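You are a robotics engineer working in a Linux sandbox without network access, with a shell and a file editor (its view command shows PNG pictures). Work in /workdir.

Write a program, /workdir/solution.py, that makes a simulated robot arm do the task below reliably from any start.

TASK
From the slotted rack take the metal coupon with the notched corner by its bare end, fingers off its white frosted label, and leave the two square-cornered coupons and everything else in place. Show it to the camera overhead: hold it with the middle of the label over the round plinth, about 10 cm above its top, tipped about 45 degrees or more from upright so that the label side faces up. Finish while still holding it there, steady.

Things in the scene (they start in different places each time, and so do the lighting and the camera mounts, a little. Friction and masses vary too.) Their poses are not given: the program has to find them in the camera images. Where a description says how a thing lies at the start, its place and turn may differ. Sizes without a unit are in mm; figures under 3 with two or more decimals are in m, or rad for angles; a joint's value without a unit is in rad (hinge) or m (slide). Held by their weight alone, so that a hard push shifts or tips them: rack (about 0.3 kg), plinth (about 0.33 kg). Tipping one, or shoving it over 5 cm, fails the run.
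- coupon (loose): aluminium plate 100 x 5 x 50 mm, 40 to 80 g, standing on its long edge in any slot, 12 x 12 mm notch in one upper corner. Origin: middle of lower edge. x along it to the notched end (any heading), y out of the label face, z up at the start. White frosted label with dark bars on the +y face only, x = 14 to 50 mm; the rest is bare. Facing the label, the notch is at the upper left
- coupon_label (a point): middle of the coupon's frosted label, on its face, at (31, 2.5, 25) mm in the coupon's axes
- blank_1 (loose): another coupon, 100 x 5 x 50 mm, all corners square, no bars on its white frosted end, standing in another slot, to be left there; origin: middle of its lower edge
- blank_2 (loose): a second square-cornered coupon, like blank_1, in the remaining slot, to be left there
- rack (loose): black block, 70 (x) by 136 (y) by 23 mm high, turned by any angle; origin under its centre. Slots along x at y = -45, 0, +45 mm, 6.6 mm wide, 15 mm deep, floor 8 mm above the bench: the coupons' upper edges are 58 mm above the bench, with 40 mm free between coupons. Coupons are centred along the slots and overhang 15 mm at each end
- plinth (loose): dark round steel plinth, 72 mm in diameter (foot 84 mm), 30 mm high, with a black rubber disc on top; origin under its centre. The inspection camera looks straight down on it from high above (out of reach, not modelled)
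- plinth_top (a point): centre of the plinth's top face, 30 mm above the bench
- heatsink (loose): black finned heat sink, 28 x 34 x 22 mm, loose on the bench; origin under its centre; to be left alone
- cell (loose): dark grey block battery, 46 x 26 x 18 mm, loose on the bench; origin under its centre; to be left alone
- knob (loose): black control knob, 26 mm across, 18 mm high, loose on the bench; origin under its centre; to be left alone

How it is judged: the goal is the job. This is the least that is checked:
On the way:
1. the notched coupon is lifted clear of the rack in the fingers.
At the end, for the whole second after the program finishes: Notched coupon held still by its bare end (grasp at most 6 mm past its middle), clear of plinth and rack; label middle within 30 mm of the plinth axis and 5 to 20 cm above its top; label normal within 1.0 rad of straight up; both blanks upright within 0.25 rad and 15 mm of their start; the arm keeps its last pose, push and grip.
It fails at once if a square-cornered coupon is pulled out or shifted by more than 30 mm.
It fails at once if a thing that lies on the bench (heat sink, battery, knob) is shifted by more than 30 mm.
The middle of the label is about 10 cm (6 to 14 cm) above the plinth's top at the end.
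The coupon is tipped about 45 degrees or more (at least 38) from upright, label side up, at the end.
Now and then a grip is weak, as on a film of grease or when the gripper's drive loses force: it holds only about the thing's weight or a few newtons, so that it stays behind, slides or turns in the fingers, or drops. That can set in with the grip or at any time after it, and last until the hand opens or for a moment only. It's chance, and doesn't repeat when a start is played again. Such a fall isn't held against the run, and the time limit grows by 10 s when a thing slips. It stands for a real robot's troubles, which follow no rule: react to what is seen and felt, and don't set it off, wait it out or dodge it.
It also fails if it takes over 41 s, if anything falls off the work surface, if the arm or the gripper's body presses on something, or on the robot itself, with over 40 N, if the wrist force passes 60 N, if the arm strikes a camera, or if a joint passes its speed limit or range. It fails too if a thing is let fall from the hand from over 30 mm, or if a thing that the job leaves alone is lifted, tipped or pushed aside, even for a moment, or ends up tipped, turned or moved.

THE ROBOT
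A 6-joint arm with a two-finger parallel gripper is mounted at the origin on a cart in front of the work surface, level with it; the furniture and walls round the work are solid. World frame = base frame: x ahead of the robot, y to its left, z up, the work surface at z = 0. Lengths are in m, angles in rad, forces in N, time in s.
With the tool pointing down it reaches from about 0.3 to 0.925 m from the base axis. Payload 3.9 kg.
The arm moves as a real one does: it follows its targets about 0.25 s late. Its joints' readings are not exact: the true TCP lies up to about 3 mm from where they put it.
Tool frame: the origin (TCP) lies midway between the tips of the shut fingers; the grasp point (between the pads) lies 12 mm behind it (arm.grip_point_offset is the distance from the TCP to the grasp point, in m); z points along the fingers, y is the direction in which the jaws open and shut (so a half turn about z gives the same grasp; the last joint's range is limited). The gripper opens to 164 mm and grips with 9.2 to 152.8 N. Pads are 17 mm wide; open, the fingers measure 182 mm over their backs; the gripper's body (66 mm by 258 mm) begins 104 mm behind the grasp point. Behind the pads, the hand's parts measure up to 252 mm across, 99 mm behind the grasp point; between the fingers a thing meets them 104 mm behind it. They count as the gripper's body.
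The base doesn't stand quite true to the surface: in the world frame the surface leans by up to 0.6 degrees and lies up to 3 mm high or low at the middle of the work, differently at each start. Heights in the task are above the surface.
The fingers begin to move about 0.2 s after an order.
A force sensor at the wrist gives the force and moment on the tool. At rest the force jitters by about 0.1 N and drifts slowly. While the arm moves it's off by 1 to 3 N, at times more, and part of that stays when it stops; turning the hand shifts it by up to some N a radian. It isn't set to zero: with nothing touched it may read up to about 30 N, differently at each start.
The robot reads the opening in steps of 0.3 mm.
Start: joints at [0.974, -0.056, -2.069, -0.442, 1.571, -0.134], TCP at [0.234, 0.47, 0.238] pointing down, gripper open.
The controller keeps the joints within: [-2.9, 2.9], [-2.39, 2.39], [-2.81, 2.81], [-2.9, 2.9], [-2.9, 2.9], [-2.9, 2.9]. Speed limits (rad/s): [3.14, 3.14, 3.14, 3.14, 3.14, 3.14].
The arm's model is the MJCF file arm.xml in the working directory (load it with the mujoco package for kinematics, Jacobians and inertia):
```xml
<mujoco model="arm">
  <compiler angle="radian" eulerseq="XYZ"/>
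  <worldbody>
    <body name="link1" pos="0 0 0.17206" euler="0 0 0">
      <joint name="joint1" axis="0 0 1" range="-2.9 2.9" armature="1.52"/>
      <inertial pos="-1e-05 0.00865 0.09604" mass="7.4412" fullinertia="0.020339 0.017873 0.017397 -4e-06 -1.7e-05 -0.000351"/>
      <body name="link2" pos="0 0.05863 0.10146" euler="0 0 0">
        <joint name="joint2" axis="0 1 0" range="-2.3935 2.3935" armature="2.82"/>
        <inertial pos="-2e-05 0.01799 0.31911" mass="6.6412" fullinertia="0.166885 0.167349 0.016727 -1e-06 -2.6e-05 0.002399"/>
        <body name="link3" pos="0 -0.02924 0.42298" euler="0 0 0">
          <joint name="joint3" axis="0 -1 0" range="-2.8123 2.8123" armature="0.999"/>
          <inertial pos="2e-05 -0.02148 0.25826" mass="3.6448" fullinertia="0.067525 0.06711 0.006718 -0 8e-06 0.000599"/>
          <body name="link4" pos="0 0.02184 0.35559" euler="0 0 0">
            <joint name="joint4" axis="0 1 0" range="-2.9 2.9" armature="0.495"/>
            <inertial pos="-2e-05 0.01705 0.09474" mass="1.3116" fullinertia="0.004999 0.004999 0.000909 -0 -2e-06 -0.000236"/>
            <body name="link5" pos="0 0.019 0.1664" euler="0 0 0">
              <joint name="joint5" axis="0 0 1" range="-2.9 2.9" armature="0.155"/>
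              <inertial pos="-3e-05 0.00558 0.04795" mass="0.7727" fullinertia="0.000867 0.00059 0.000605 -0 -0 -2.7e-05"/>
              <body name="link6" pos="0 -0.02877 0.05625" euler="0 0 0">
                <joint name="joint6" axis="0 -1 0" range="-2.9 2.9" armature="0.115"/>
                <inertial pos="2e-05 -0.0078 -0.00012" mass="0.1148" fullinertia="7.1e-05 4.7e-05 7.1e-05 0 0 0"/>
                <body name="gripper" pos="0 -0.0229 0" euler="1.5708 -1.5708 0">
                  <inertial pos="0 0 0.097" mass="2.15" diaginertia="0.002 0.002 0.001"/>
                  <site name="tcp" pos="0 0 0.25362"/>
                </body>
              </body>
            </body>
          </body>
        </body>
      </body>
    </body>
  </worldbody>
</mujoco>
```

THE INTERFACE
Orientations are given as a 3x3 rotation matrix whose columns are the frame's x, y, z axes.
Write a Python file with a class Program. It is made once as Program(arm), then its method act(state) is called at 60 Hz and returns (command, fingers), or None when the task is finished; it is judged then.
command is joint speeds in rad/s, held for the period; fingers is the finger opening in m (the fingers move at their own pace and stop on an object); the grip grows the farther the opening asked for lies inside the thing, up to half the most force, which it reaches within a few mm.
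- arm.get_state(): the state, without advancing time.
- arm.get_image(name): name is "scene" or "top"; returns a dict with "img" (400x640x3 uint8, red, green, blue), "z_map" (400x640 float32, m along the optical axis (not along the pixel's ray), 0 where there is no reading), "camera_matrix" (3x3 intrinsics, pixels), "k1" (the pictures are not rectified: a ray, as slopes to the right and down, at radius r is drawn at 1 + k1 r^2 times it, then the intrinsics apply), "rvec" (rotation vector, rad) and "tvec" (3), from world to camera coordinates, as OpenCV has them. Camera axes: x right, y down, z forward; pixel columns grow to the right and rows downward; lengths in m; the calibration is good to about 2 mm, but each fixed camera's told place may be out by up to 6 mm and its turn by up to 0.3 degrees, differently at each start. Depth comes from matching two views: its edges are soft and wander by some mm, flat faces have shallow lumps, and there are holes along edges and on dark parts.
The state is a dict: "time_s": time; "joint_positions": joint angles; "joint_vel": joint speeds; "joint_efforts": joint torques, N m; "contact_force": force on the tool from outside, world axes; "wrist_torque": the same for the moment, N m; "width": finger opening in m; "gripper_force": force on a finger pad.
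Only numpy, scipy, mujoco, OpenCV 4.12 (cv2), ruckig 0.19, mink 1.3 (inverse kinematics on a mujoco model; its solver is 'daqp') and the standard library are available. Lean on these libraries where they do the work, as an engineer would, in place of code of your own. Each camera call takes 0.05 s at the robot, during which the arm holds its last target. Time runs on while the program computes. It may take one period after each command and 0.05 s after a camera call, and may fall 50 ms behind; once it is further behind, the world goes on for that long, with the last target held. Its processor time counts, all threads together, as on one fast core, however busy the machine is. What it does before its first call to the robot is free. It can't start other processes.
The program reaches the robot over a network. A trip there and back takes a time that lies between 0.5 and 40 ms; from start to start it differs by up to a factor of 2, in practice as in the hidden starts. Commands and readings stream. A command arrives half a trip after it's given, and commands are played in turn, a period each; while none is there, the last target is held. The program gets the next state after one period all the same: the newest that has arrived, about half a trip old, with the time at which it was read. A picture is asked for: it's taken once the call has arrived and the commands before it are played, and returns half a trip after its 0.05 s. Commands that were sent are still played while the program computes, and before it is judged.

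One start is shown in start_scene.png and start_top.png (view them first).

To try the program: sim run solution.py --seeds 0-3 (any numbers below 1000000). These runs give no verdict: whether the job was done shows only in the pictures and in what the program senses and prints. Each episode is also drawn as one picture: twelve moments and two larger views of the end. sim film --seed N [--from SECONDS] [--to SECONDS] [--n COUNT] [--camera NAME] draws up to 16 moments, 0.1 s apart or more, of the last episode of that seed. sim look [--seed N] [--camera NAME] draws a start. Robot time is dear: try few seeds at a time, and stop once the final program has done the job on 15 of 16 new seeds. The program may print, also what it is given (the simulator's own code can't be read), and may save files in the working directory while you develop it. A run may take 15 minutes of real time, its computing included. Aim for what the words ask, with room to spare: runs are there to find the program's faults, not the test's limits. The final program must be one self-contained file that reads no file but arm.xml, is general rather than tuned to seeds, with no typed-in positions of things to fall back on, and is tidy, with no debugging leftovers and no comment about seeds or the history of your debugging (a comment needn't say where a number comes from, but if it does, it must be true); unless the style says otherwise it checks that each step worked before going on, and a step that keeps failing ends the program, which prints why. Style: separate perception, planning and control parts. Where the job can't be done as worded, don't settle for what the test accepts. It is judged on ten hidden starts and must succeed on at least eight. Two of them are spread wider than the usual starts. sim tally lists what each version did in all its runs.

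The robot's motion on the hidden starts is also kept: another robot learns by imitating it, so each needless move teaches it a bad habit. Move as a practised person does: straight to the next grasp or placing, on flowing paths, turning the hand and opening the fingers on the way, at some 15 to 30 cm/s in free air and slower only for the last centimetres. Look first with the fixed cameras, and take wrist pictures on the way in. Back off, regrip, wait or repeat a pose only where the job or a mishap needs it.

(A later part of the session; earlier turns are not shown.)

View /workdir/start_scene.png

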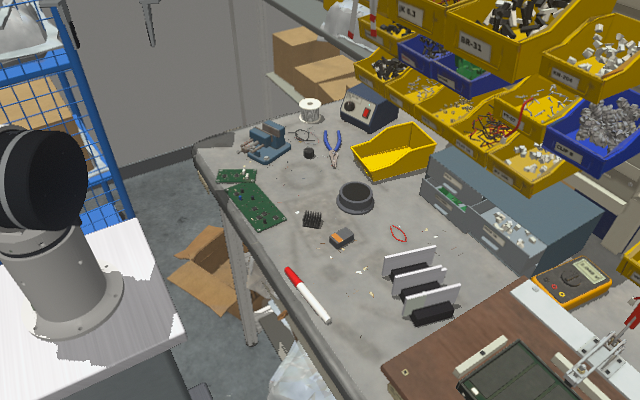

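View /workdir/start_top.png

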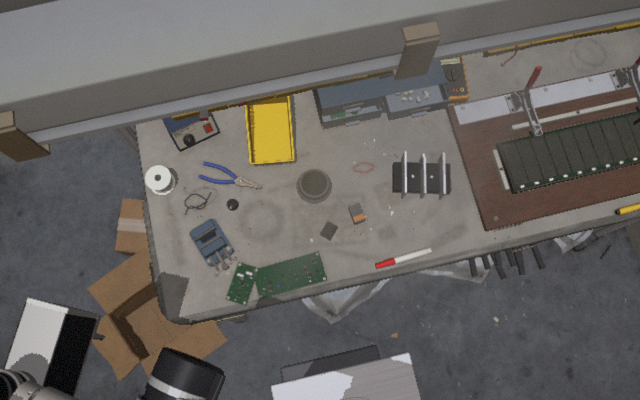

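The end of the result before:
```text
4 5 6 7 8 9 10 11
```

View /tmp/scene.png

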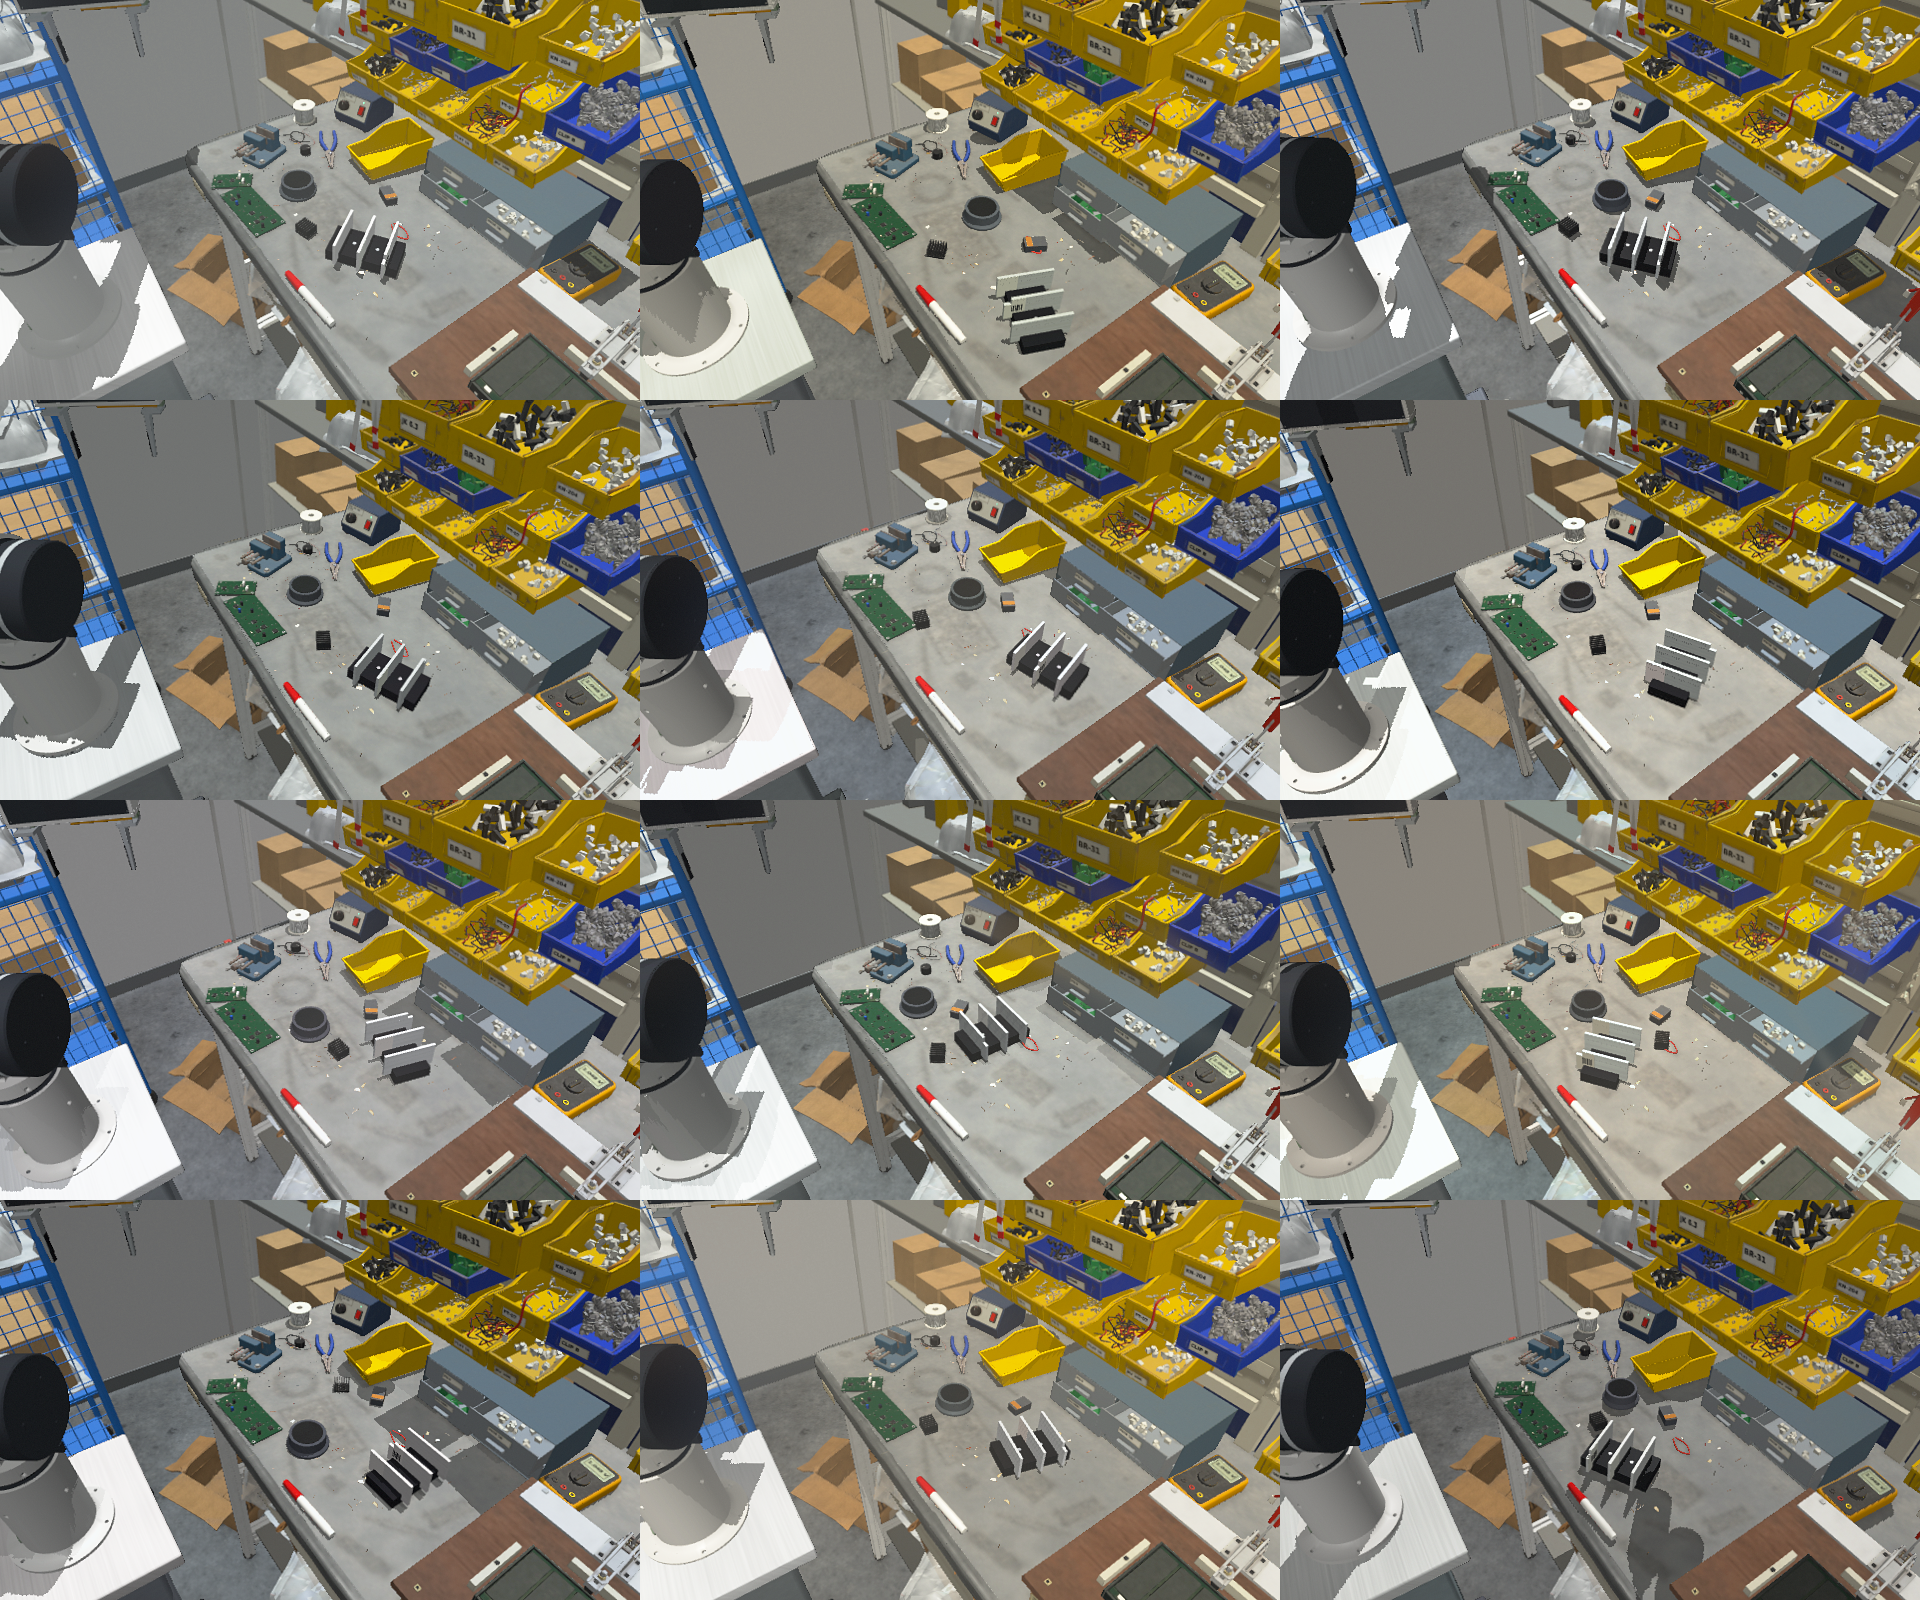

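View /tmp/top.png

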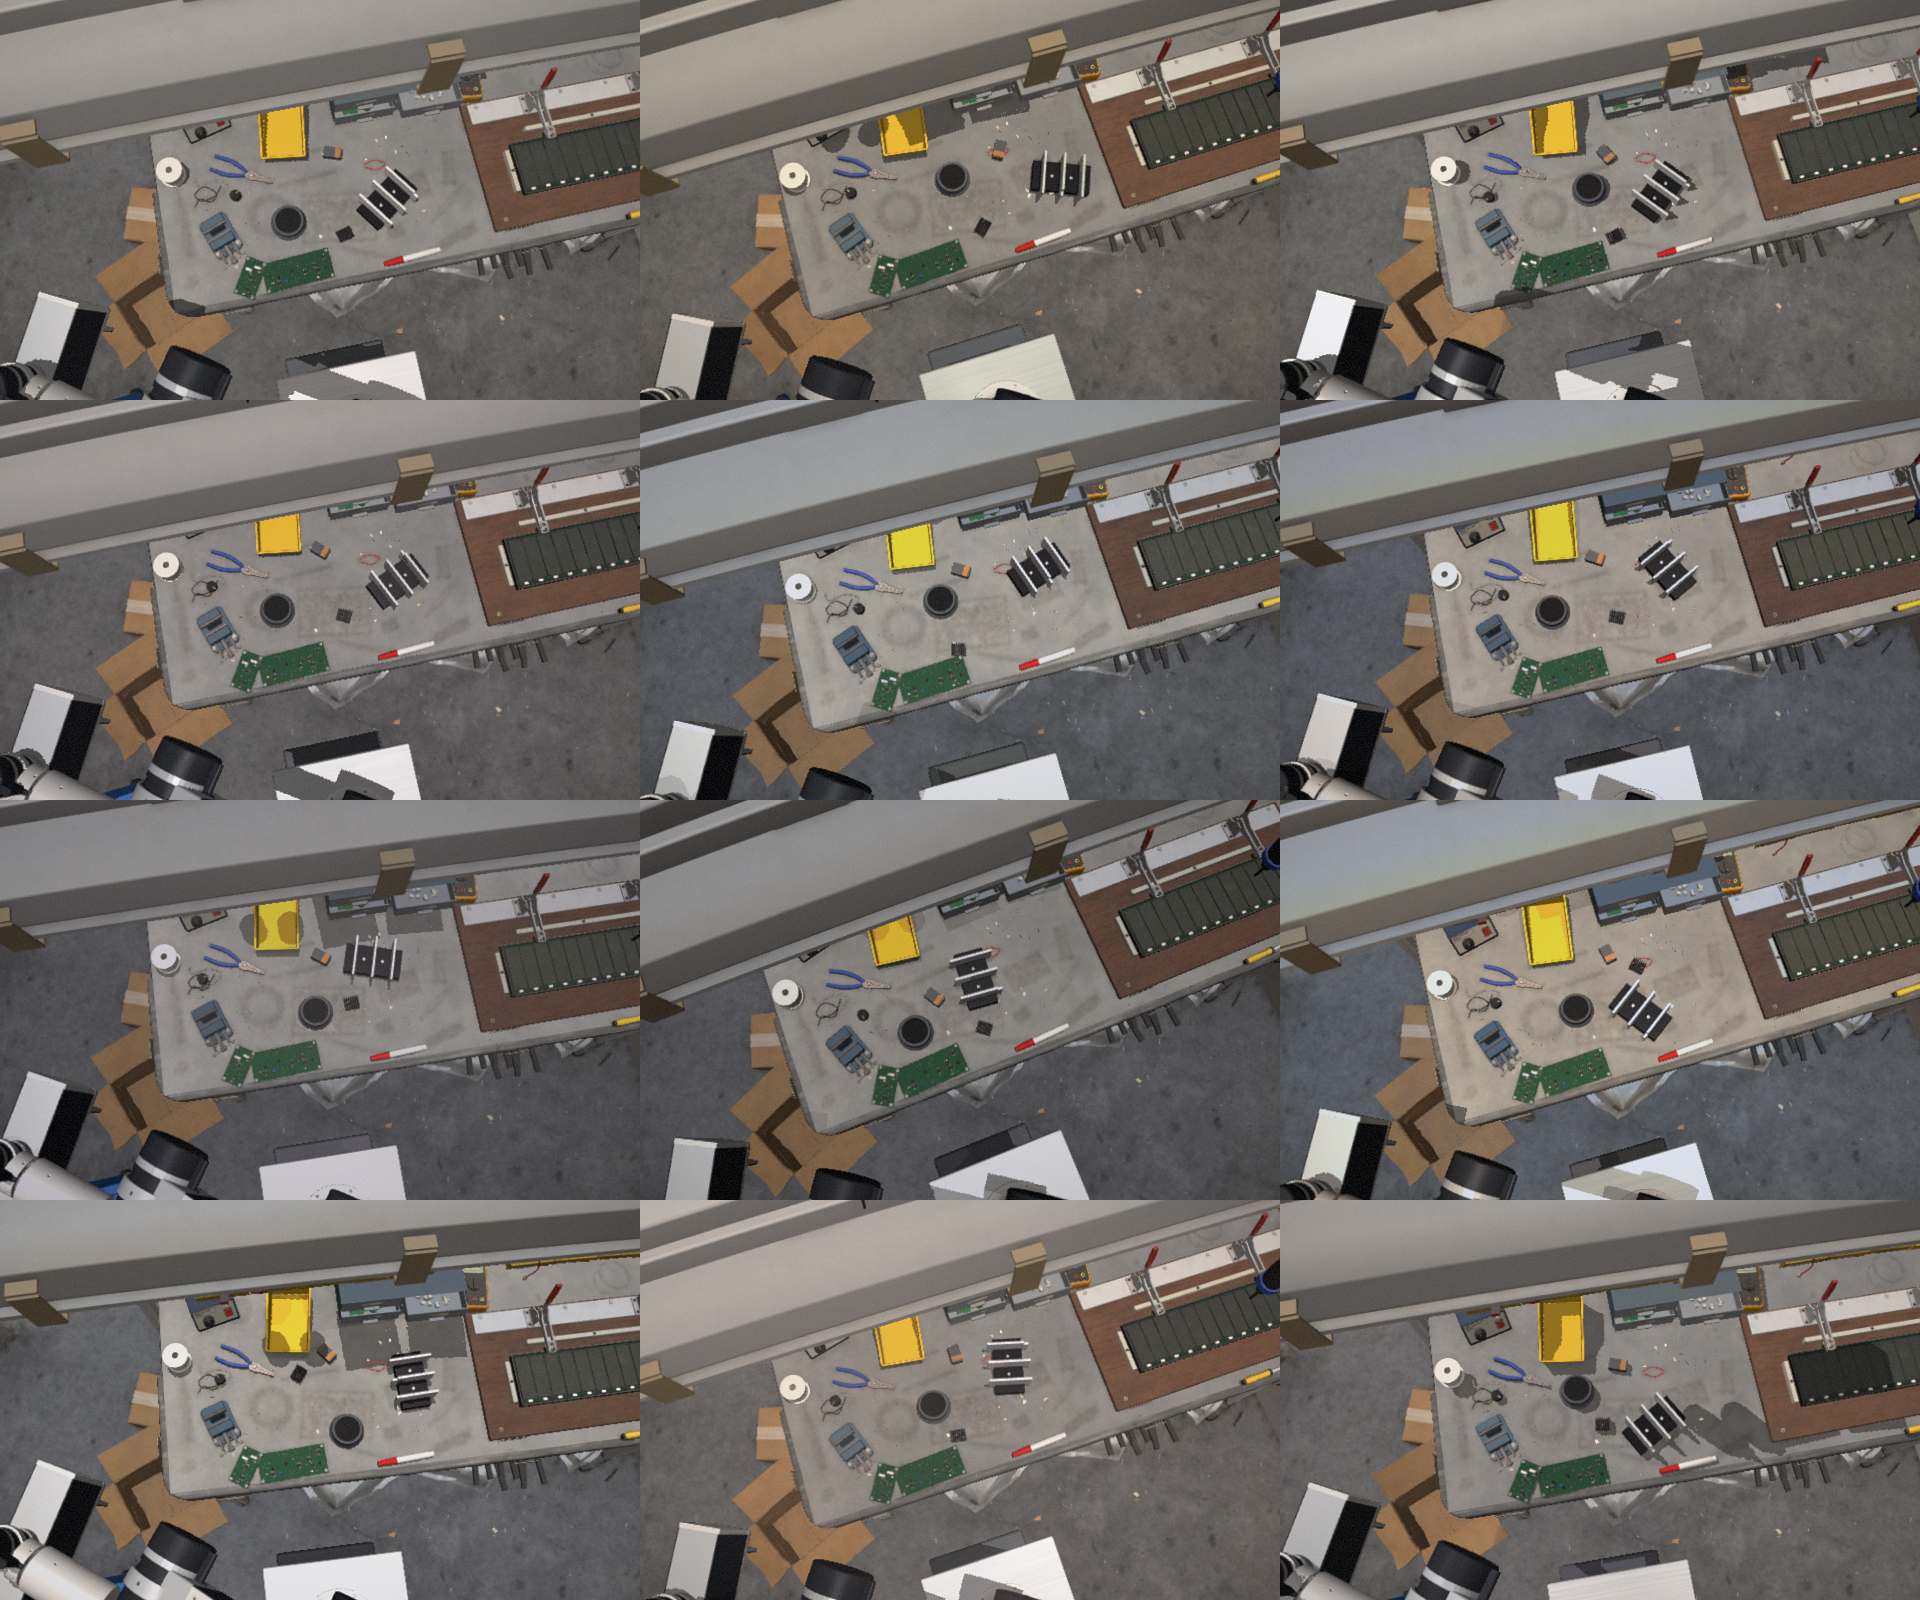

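```bash
cd /workdir; cat > util.py <<'E'
import pickle,cv2,numpy as np
def load(s): return pickle.load(open(f'/workdir/data/s{s}.pkl','rb'))
def cloud(f,z=None):
    K=f['camera_matrix'];v,u=np.mgrid[:400,:640]
    r=cv2.undistortPoints(np.stack([u,v],-1).reshape(-1,1,2).astype(float),K,np.array([f['k1'],0,0,0])).reshape(400,640,2)
    z=f['z_map'] if z is None else z
    P=np.dstack([r*z[...,None],z]);R=cv2.Rodrigues(f['rvec'])[0]
    return (P-f['tvec'])@R, z>0
E
cat > v2.py <<'E'
from util import *
d=load(0);rows=[]
for n in('scene','top'):
    f=d[n][0];P,ok=cloud(f);R=cv2.Rodrigues(f['rvec'])[0];print(n,-R.T@f['tvec'])
    h=cv2.applyColorMap(np.clip((P[...,2]+.01)/.08*255,0,255).astype('u1'),cv2.COLORMAP_JET);h[~ok]=0
    rows.append(cv2.resize(np.hstack([f['img'][...,::-1],h]),None,fx=1.5,fy=1.5,interpolation=0))
    a,b=d[n][0],d[n][1];m=(a['z_map']>0)&(b['z_map']>0)
    print(np.std(a['img'].astype(float)-b['img']),np.median(abs(a['z_map']-b['z_map'])[m]))
cv2.imwrite('/tmp/a.png',np.vstack(rows))
# overhead height map
H=np.full((700,600),-1.)
for s in range(12):
  d=load(s)
  for n in('scene','top'):
    P,ok=cloud(d[n][0]);P=P[ok];P=P[P[:,2]<.6]
    i=((0.7-P[:,1])/.002).astype(int);j=((P[:,0]+0)/.002).astype(int);m=(i>=0)&(i<700)&(j>=0)&(j<600)
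    np.maximum.at(H,(i[m],j[m]),P[m,2])
im=cv2.applyColorMap(np.clip((H+.02)/.62*255,0,255).astype('u1'),cv2.COLORMAP_JET);im[H<-.1]=0
im=cv2.resize(im,None,fx=2,fy=2,interpolation=0)
for k in range(12): cv2.line(im,(k*100,0),(k*100,1400),(200,200,200),1);cv2.putText(im,f'{k/10}',(k*100,15),0,.5,(255,255,255))
for k in range(14): cv2.line(im,(0,k*100),(1200,k*100),(200,200,200),1);cv2.putText(im,f'{.7-k/10:.1f}',(0,k*100),0,.5,(255,255,255))
cv2.imwrite('/tmp/b.png',im)
E
python v2.py
```

View /tmp/a.png

View /tmp/b.png

```text
scene [ 0.13522503 -0.60989664  0.63405467]
1.0151501797047238 0.002131641
top [0.22756795 0.04890882 1.33599773]
3.1027219304678146 0.0024603605
```

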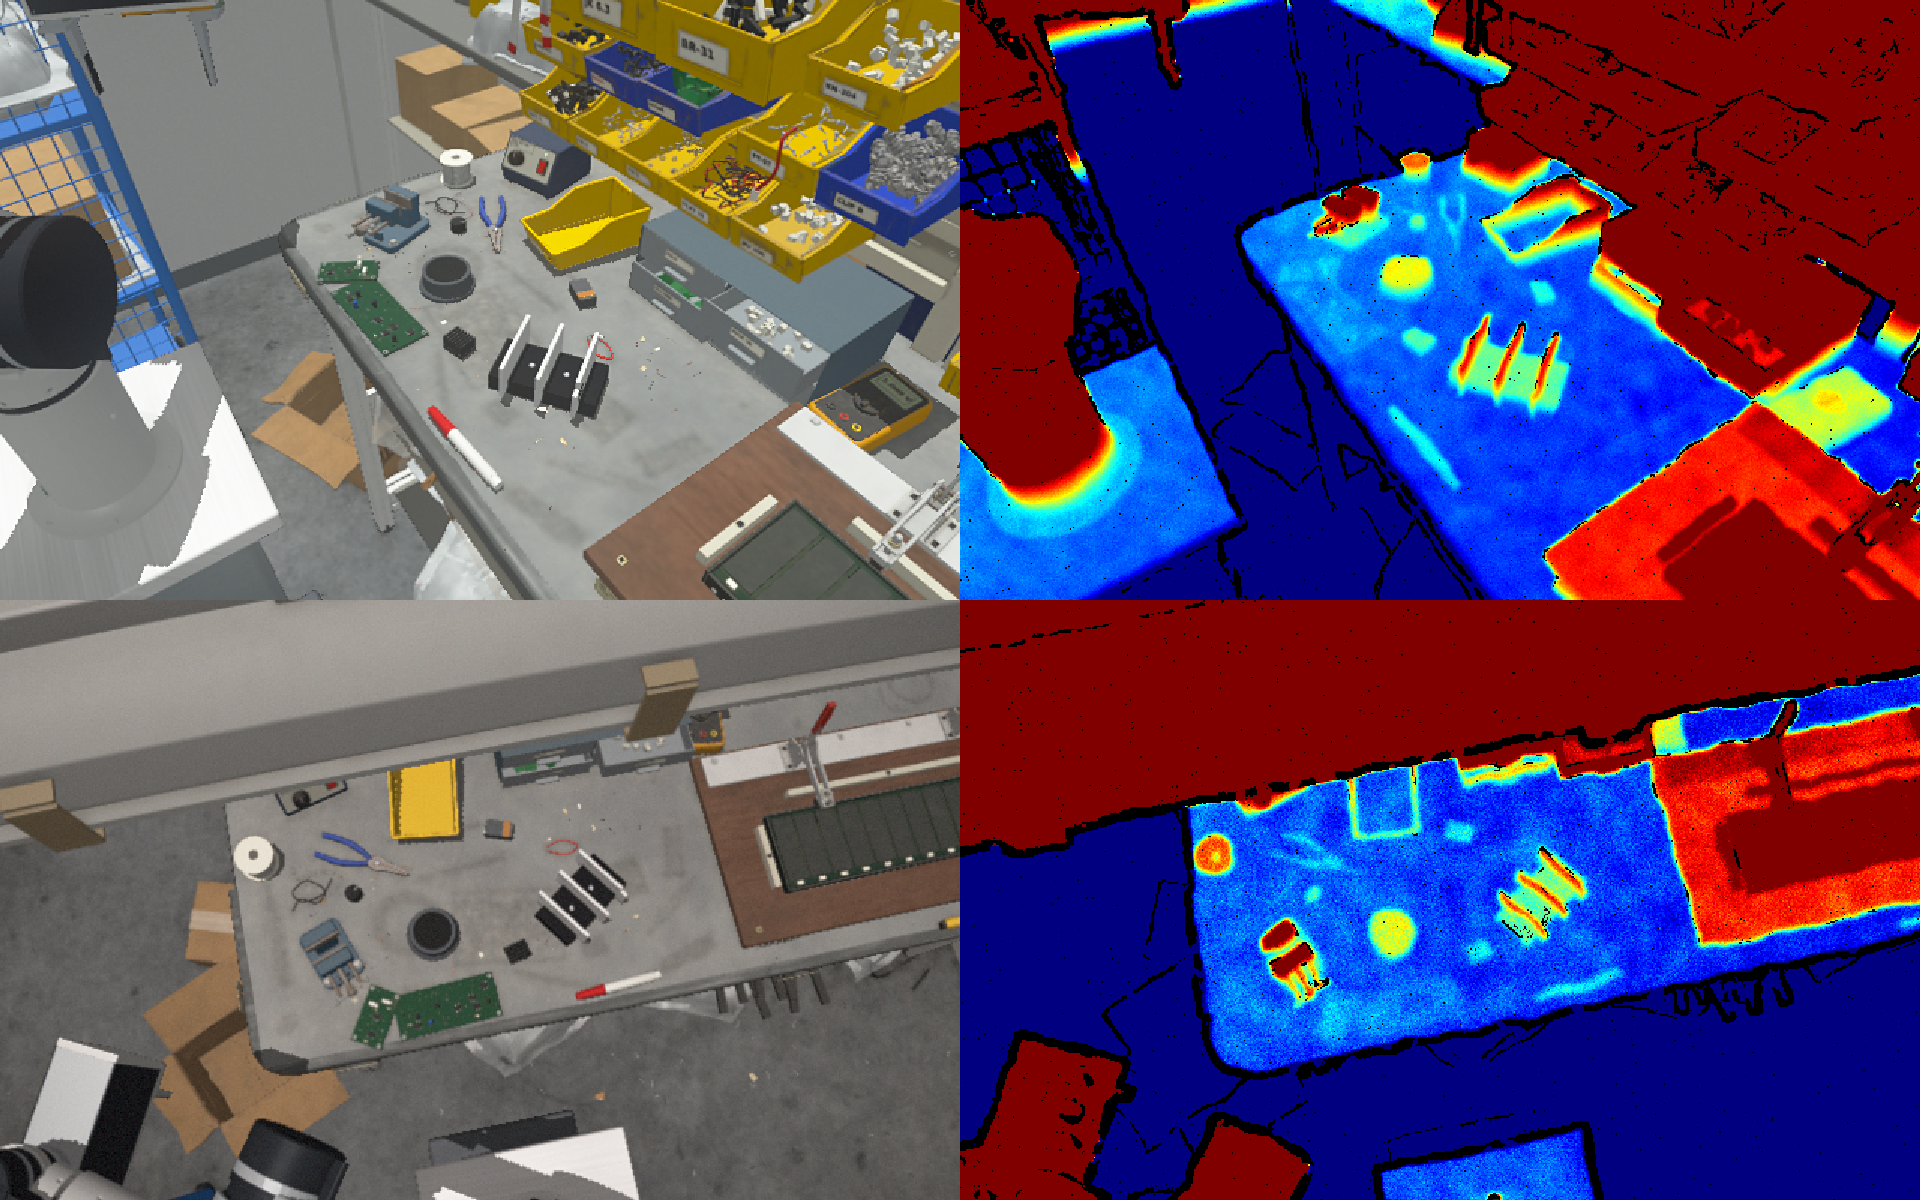

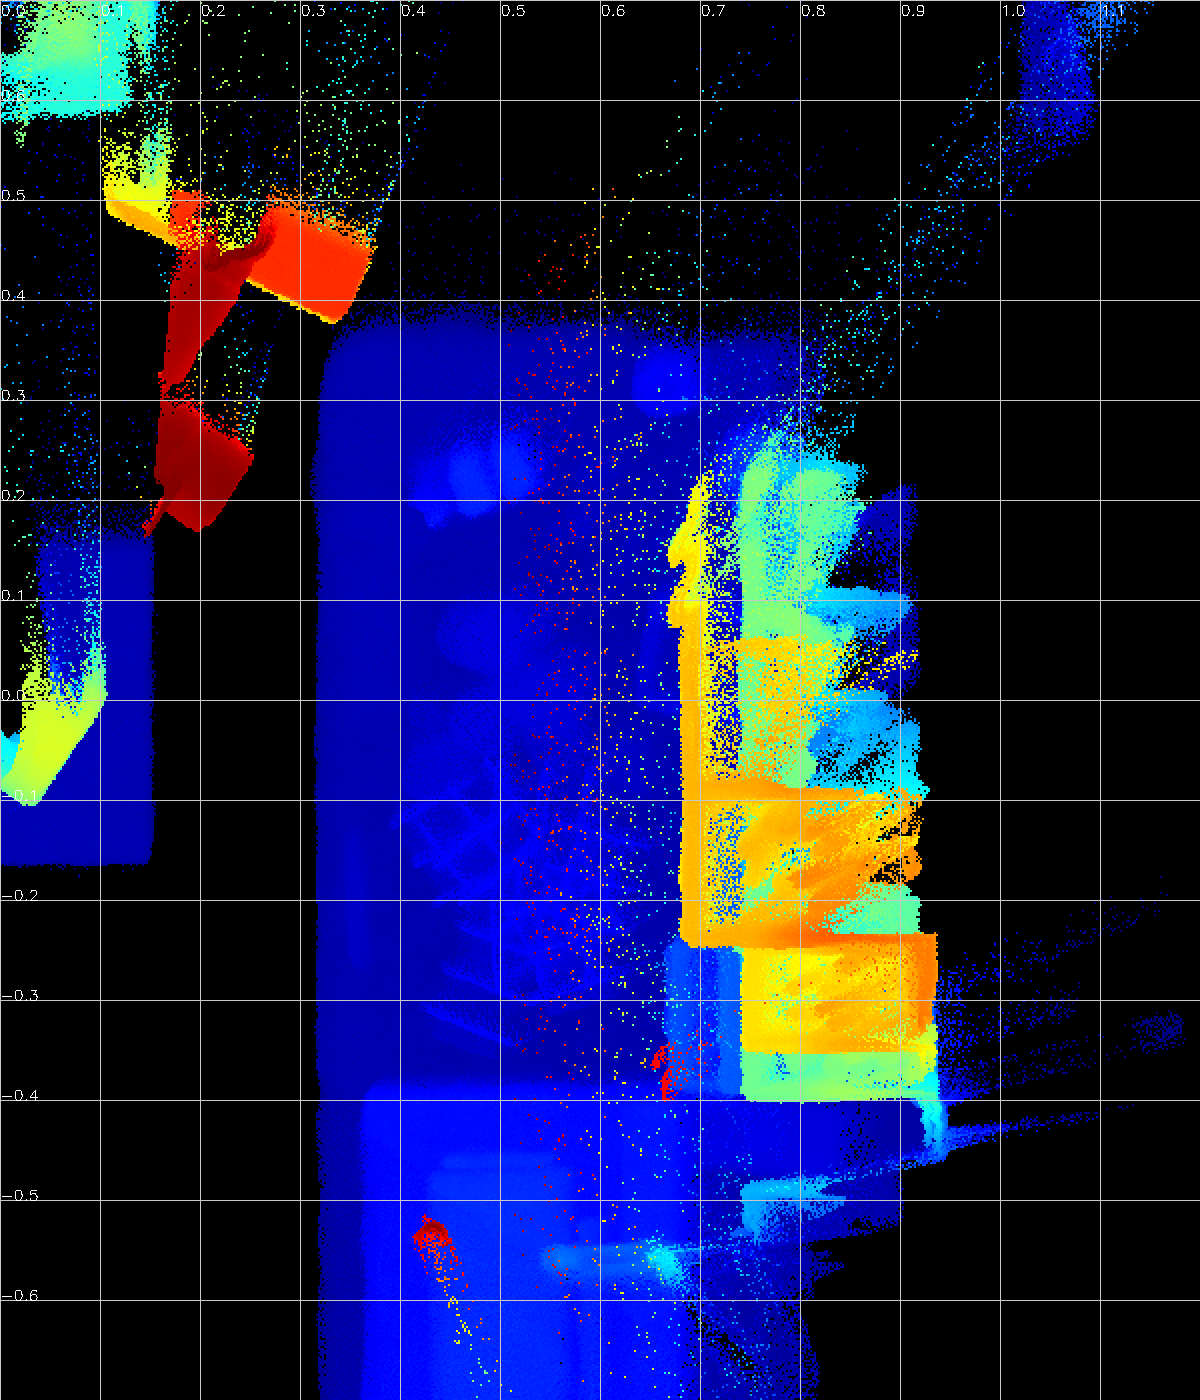

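```bash
cd /workdir; cat > v3.py <<'E'
from util import *
im=np.zeros((1300,1200,3),'u1')
for s in range(12):
  d=load(s)
  for n in('scene','top'):
    P,ok=cloud(d[n][0]);P=P[ok];P=P[(abs(P[:,1])<.45)]
    i=((1.2-P[:,2])/.001).astype(int);j=(P[:,0]/.001).astype(int);m=(i>=0)&(i<1300)&(j>=0)&(j<1200)
    im[i[m],j[m]]=cv2.applyColorMap(((P[m,1]+.45)/.9*255).astype('u1'),cv2.COLORMAP_JET)[:,0]
for k in range(12): cv2.line(im,(k*100,0),(k*100,1400),(90,90,90),1);cv2.putText(im,f'{k/10}',(k*100,15),0,.5,(255,255,255))
for k in range(14): cv2.line(im,(0,k*100),(1200,k*100),(90,90,90),1);cv2.putText(im,f'{1.2-k/10:.1f}',(0,k*100),0,.5,(255,255,255))
cv2.imwrite('/tmp/b.png',im)
sc=[(365,245),(390,310),(360,245),(390,275),(408,265),(400,268),(400,248),(352,228),(332,255),(403,268),(390,247),(340,255)]
tp=[(387,198),(420,175),(380,192),(398,180),(398,167),(387,168),(373,160),(335,178),(361,212),(413,180),(369,166),(374,225)]
t=[]
for s in range(12):
  d=load(s)
  for n,c in(('scene',sc[s]),('top',tp[s])):
    a=np.mean([f['img'] for f in d[n]],0)[c[1]-48:c[1]+48,c[0]-48:c[0]+48,::-1].astype('u1')
    t.append(cv2.resize(a,None,fx=5,fy=5,interpolation=0))
for k in (0,1):
  cv2.imwrite(f'/tmp/c{k}.png',np.vstack([np.hstack(t[i:i+4]) for i in range(12*k,12*k+12,4)]))
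E
python v3.py
```

View /tmp/b.png

View /tmp/c0.png

View /tmp/c1.png

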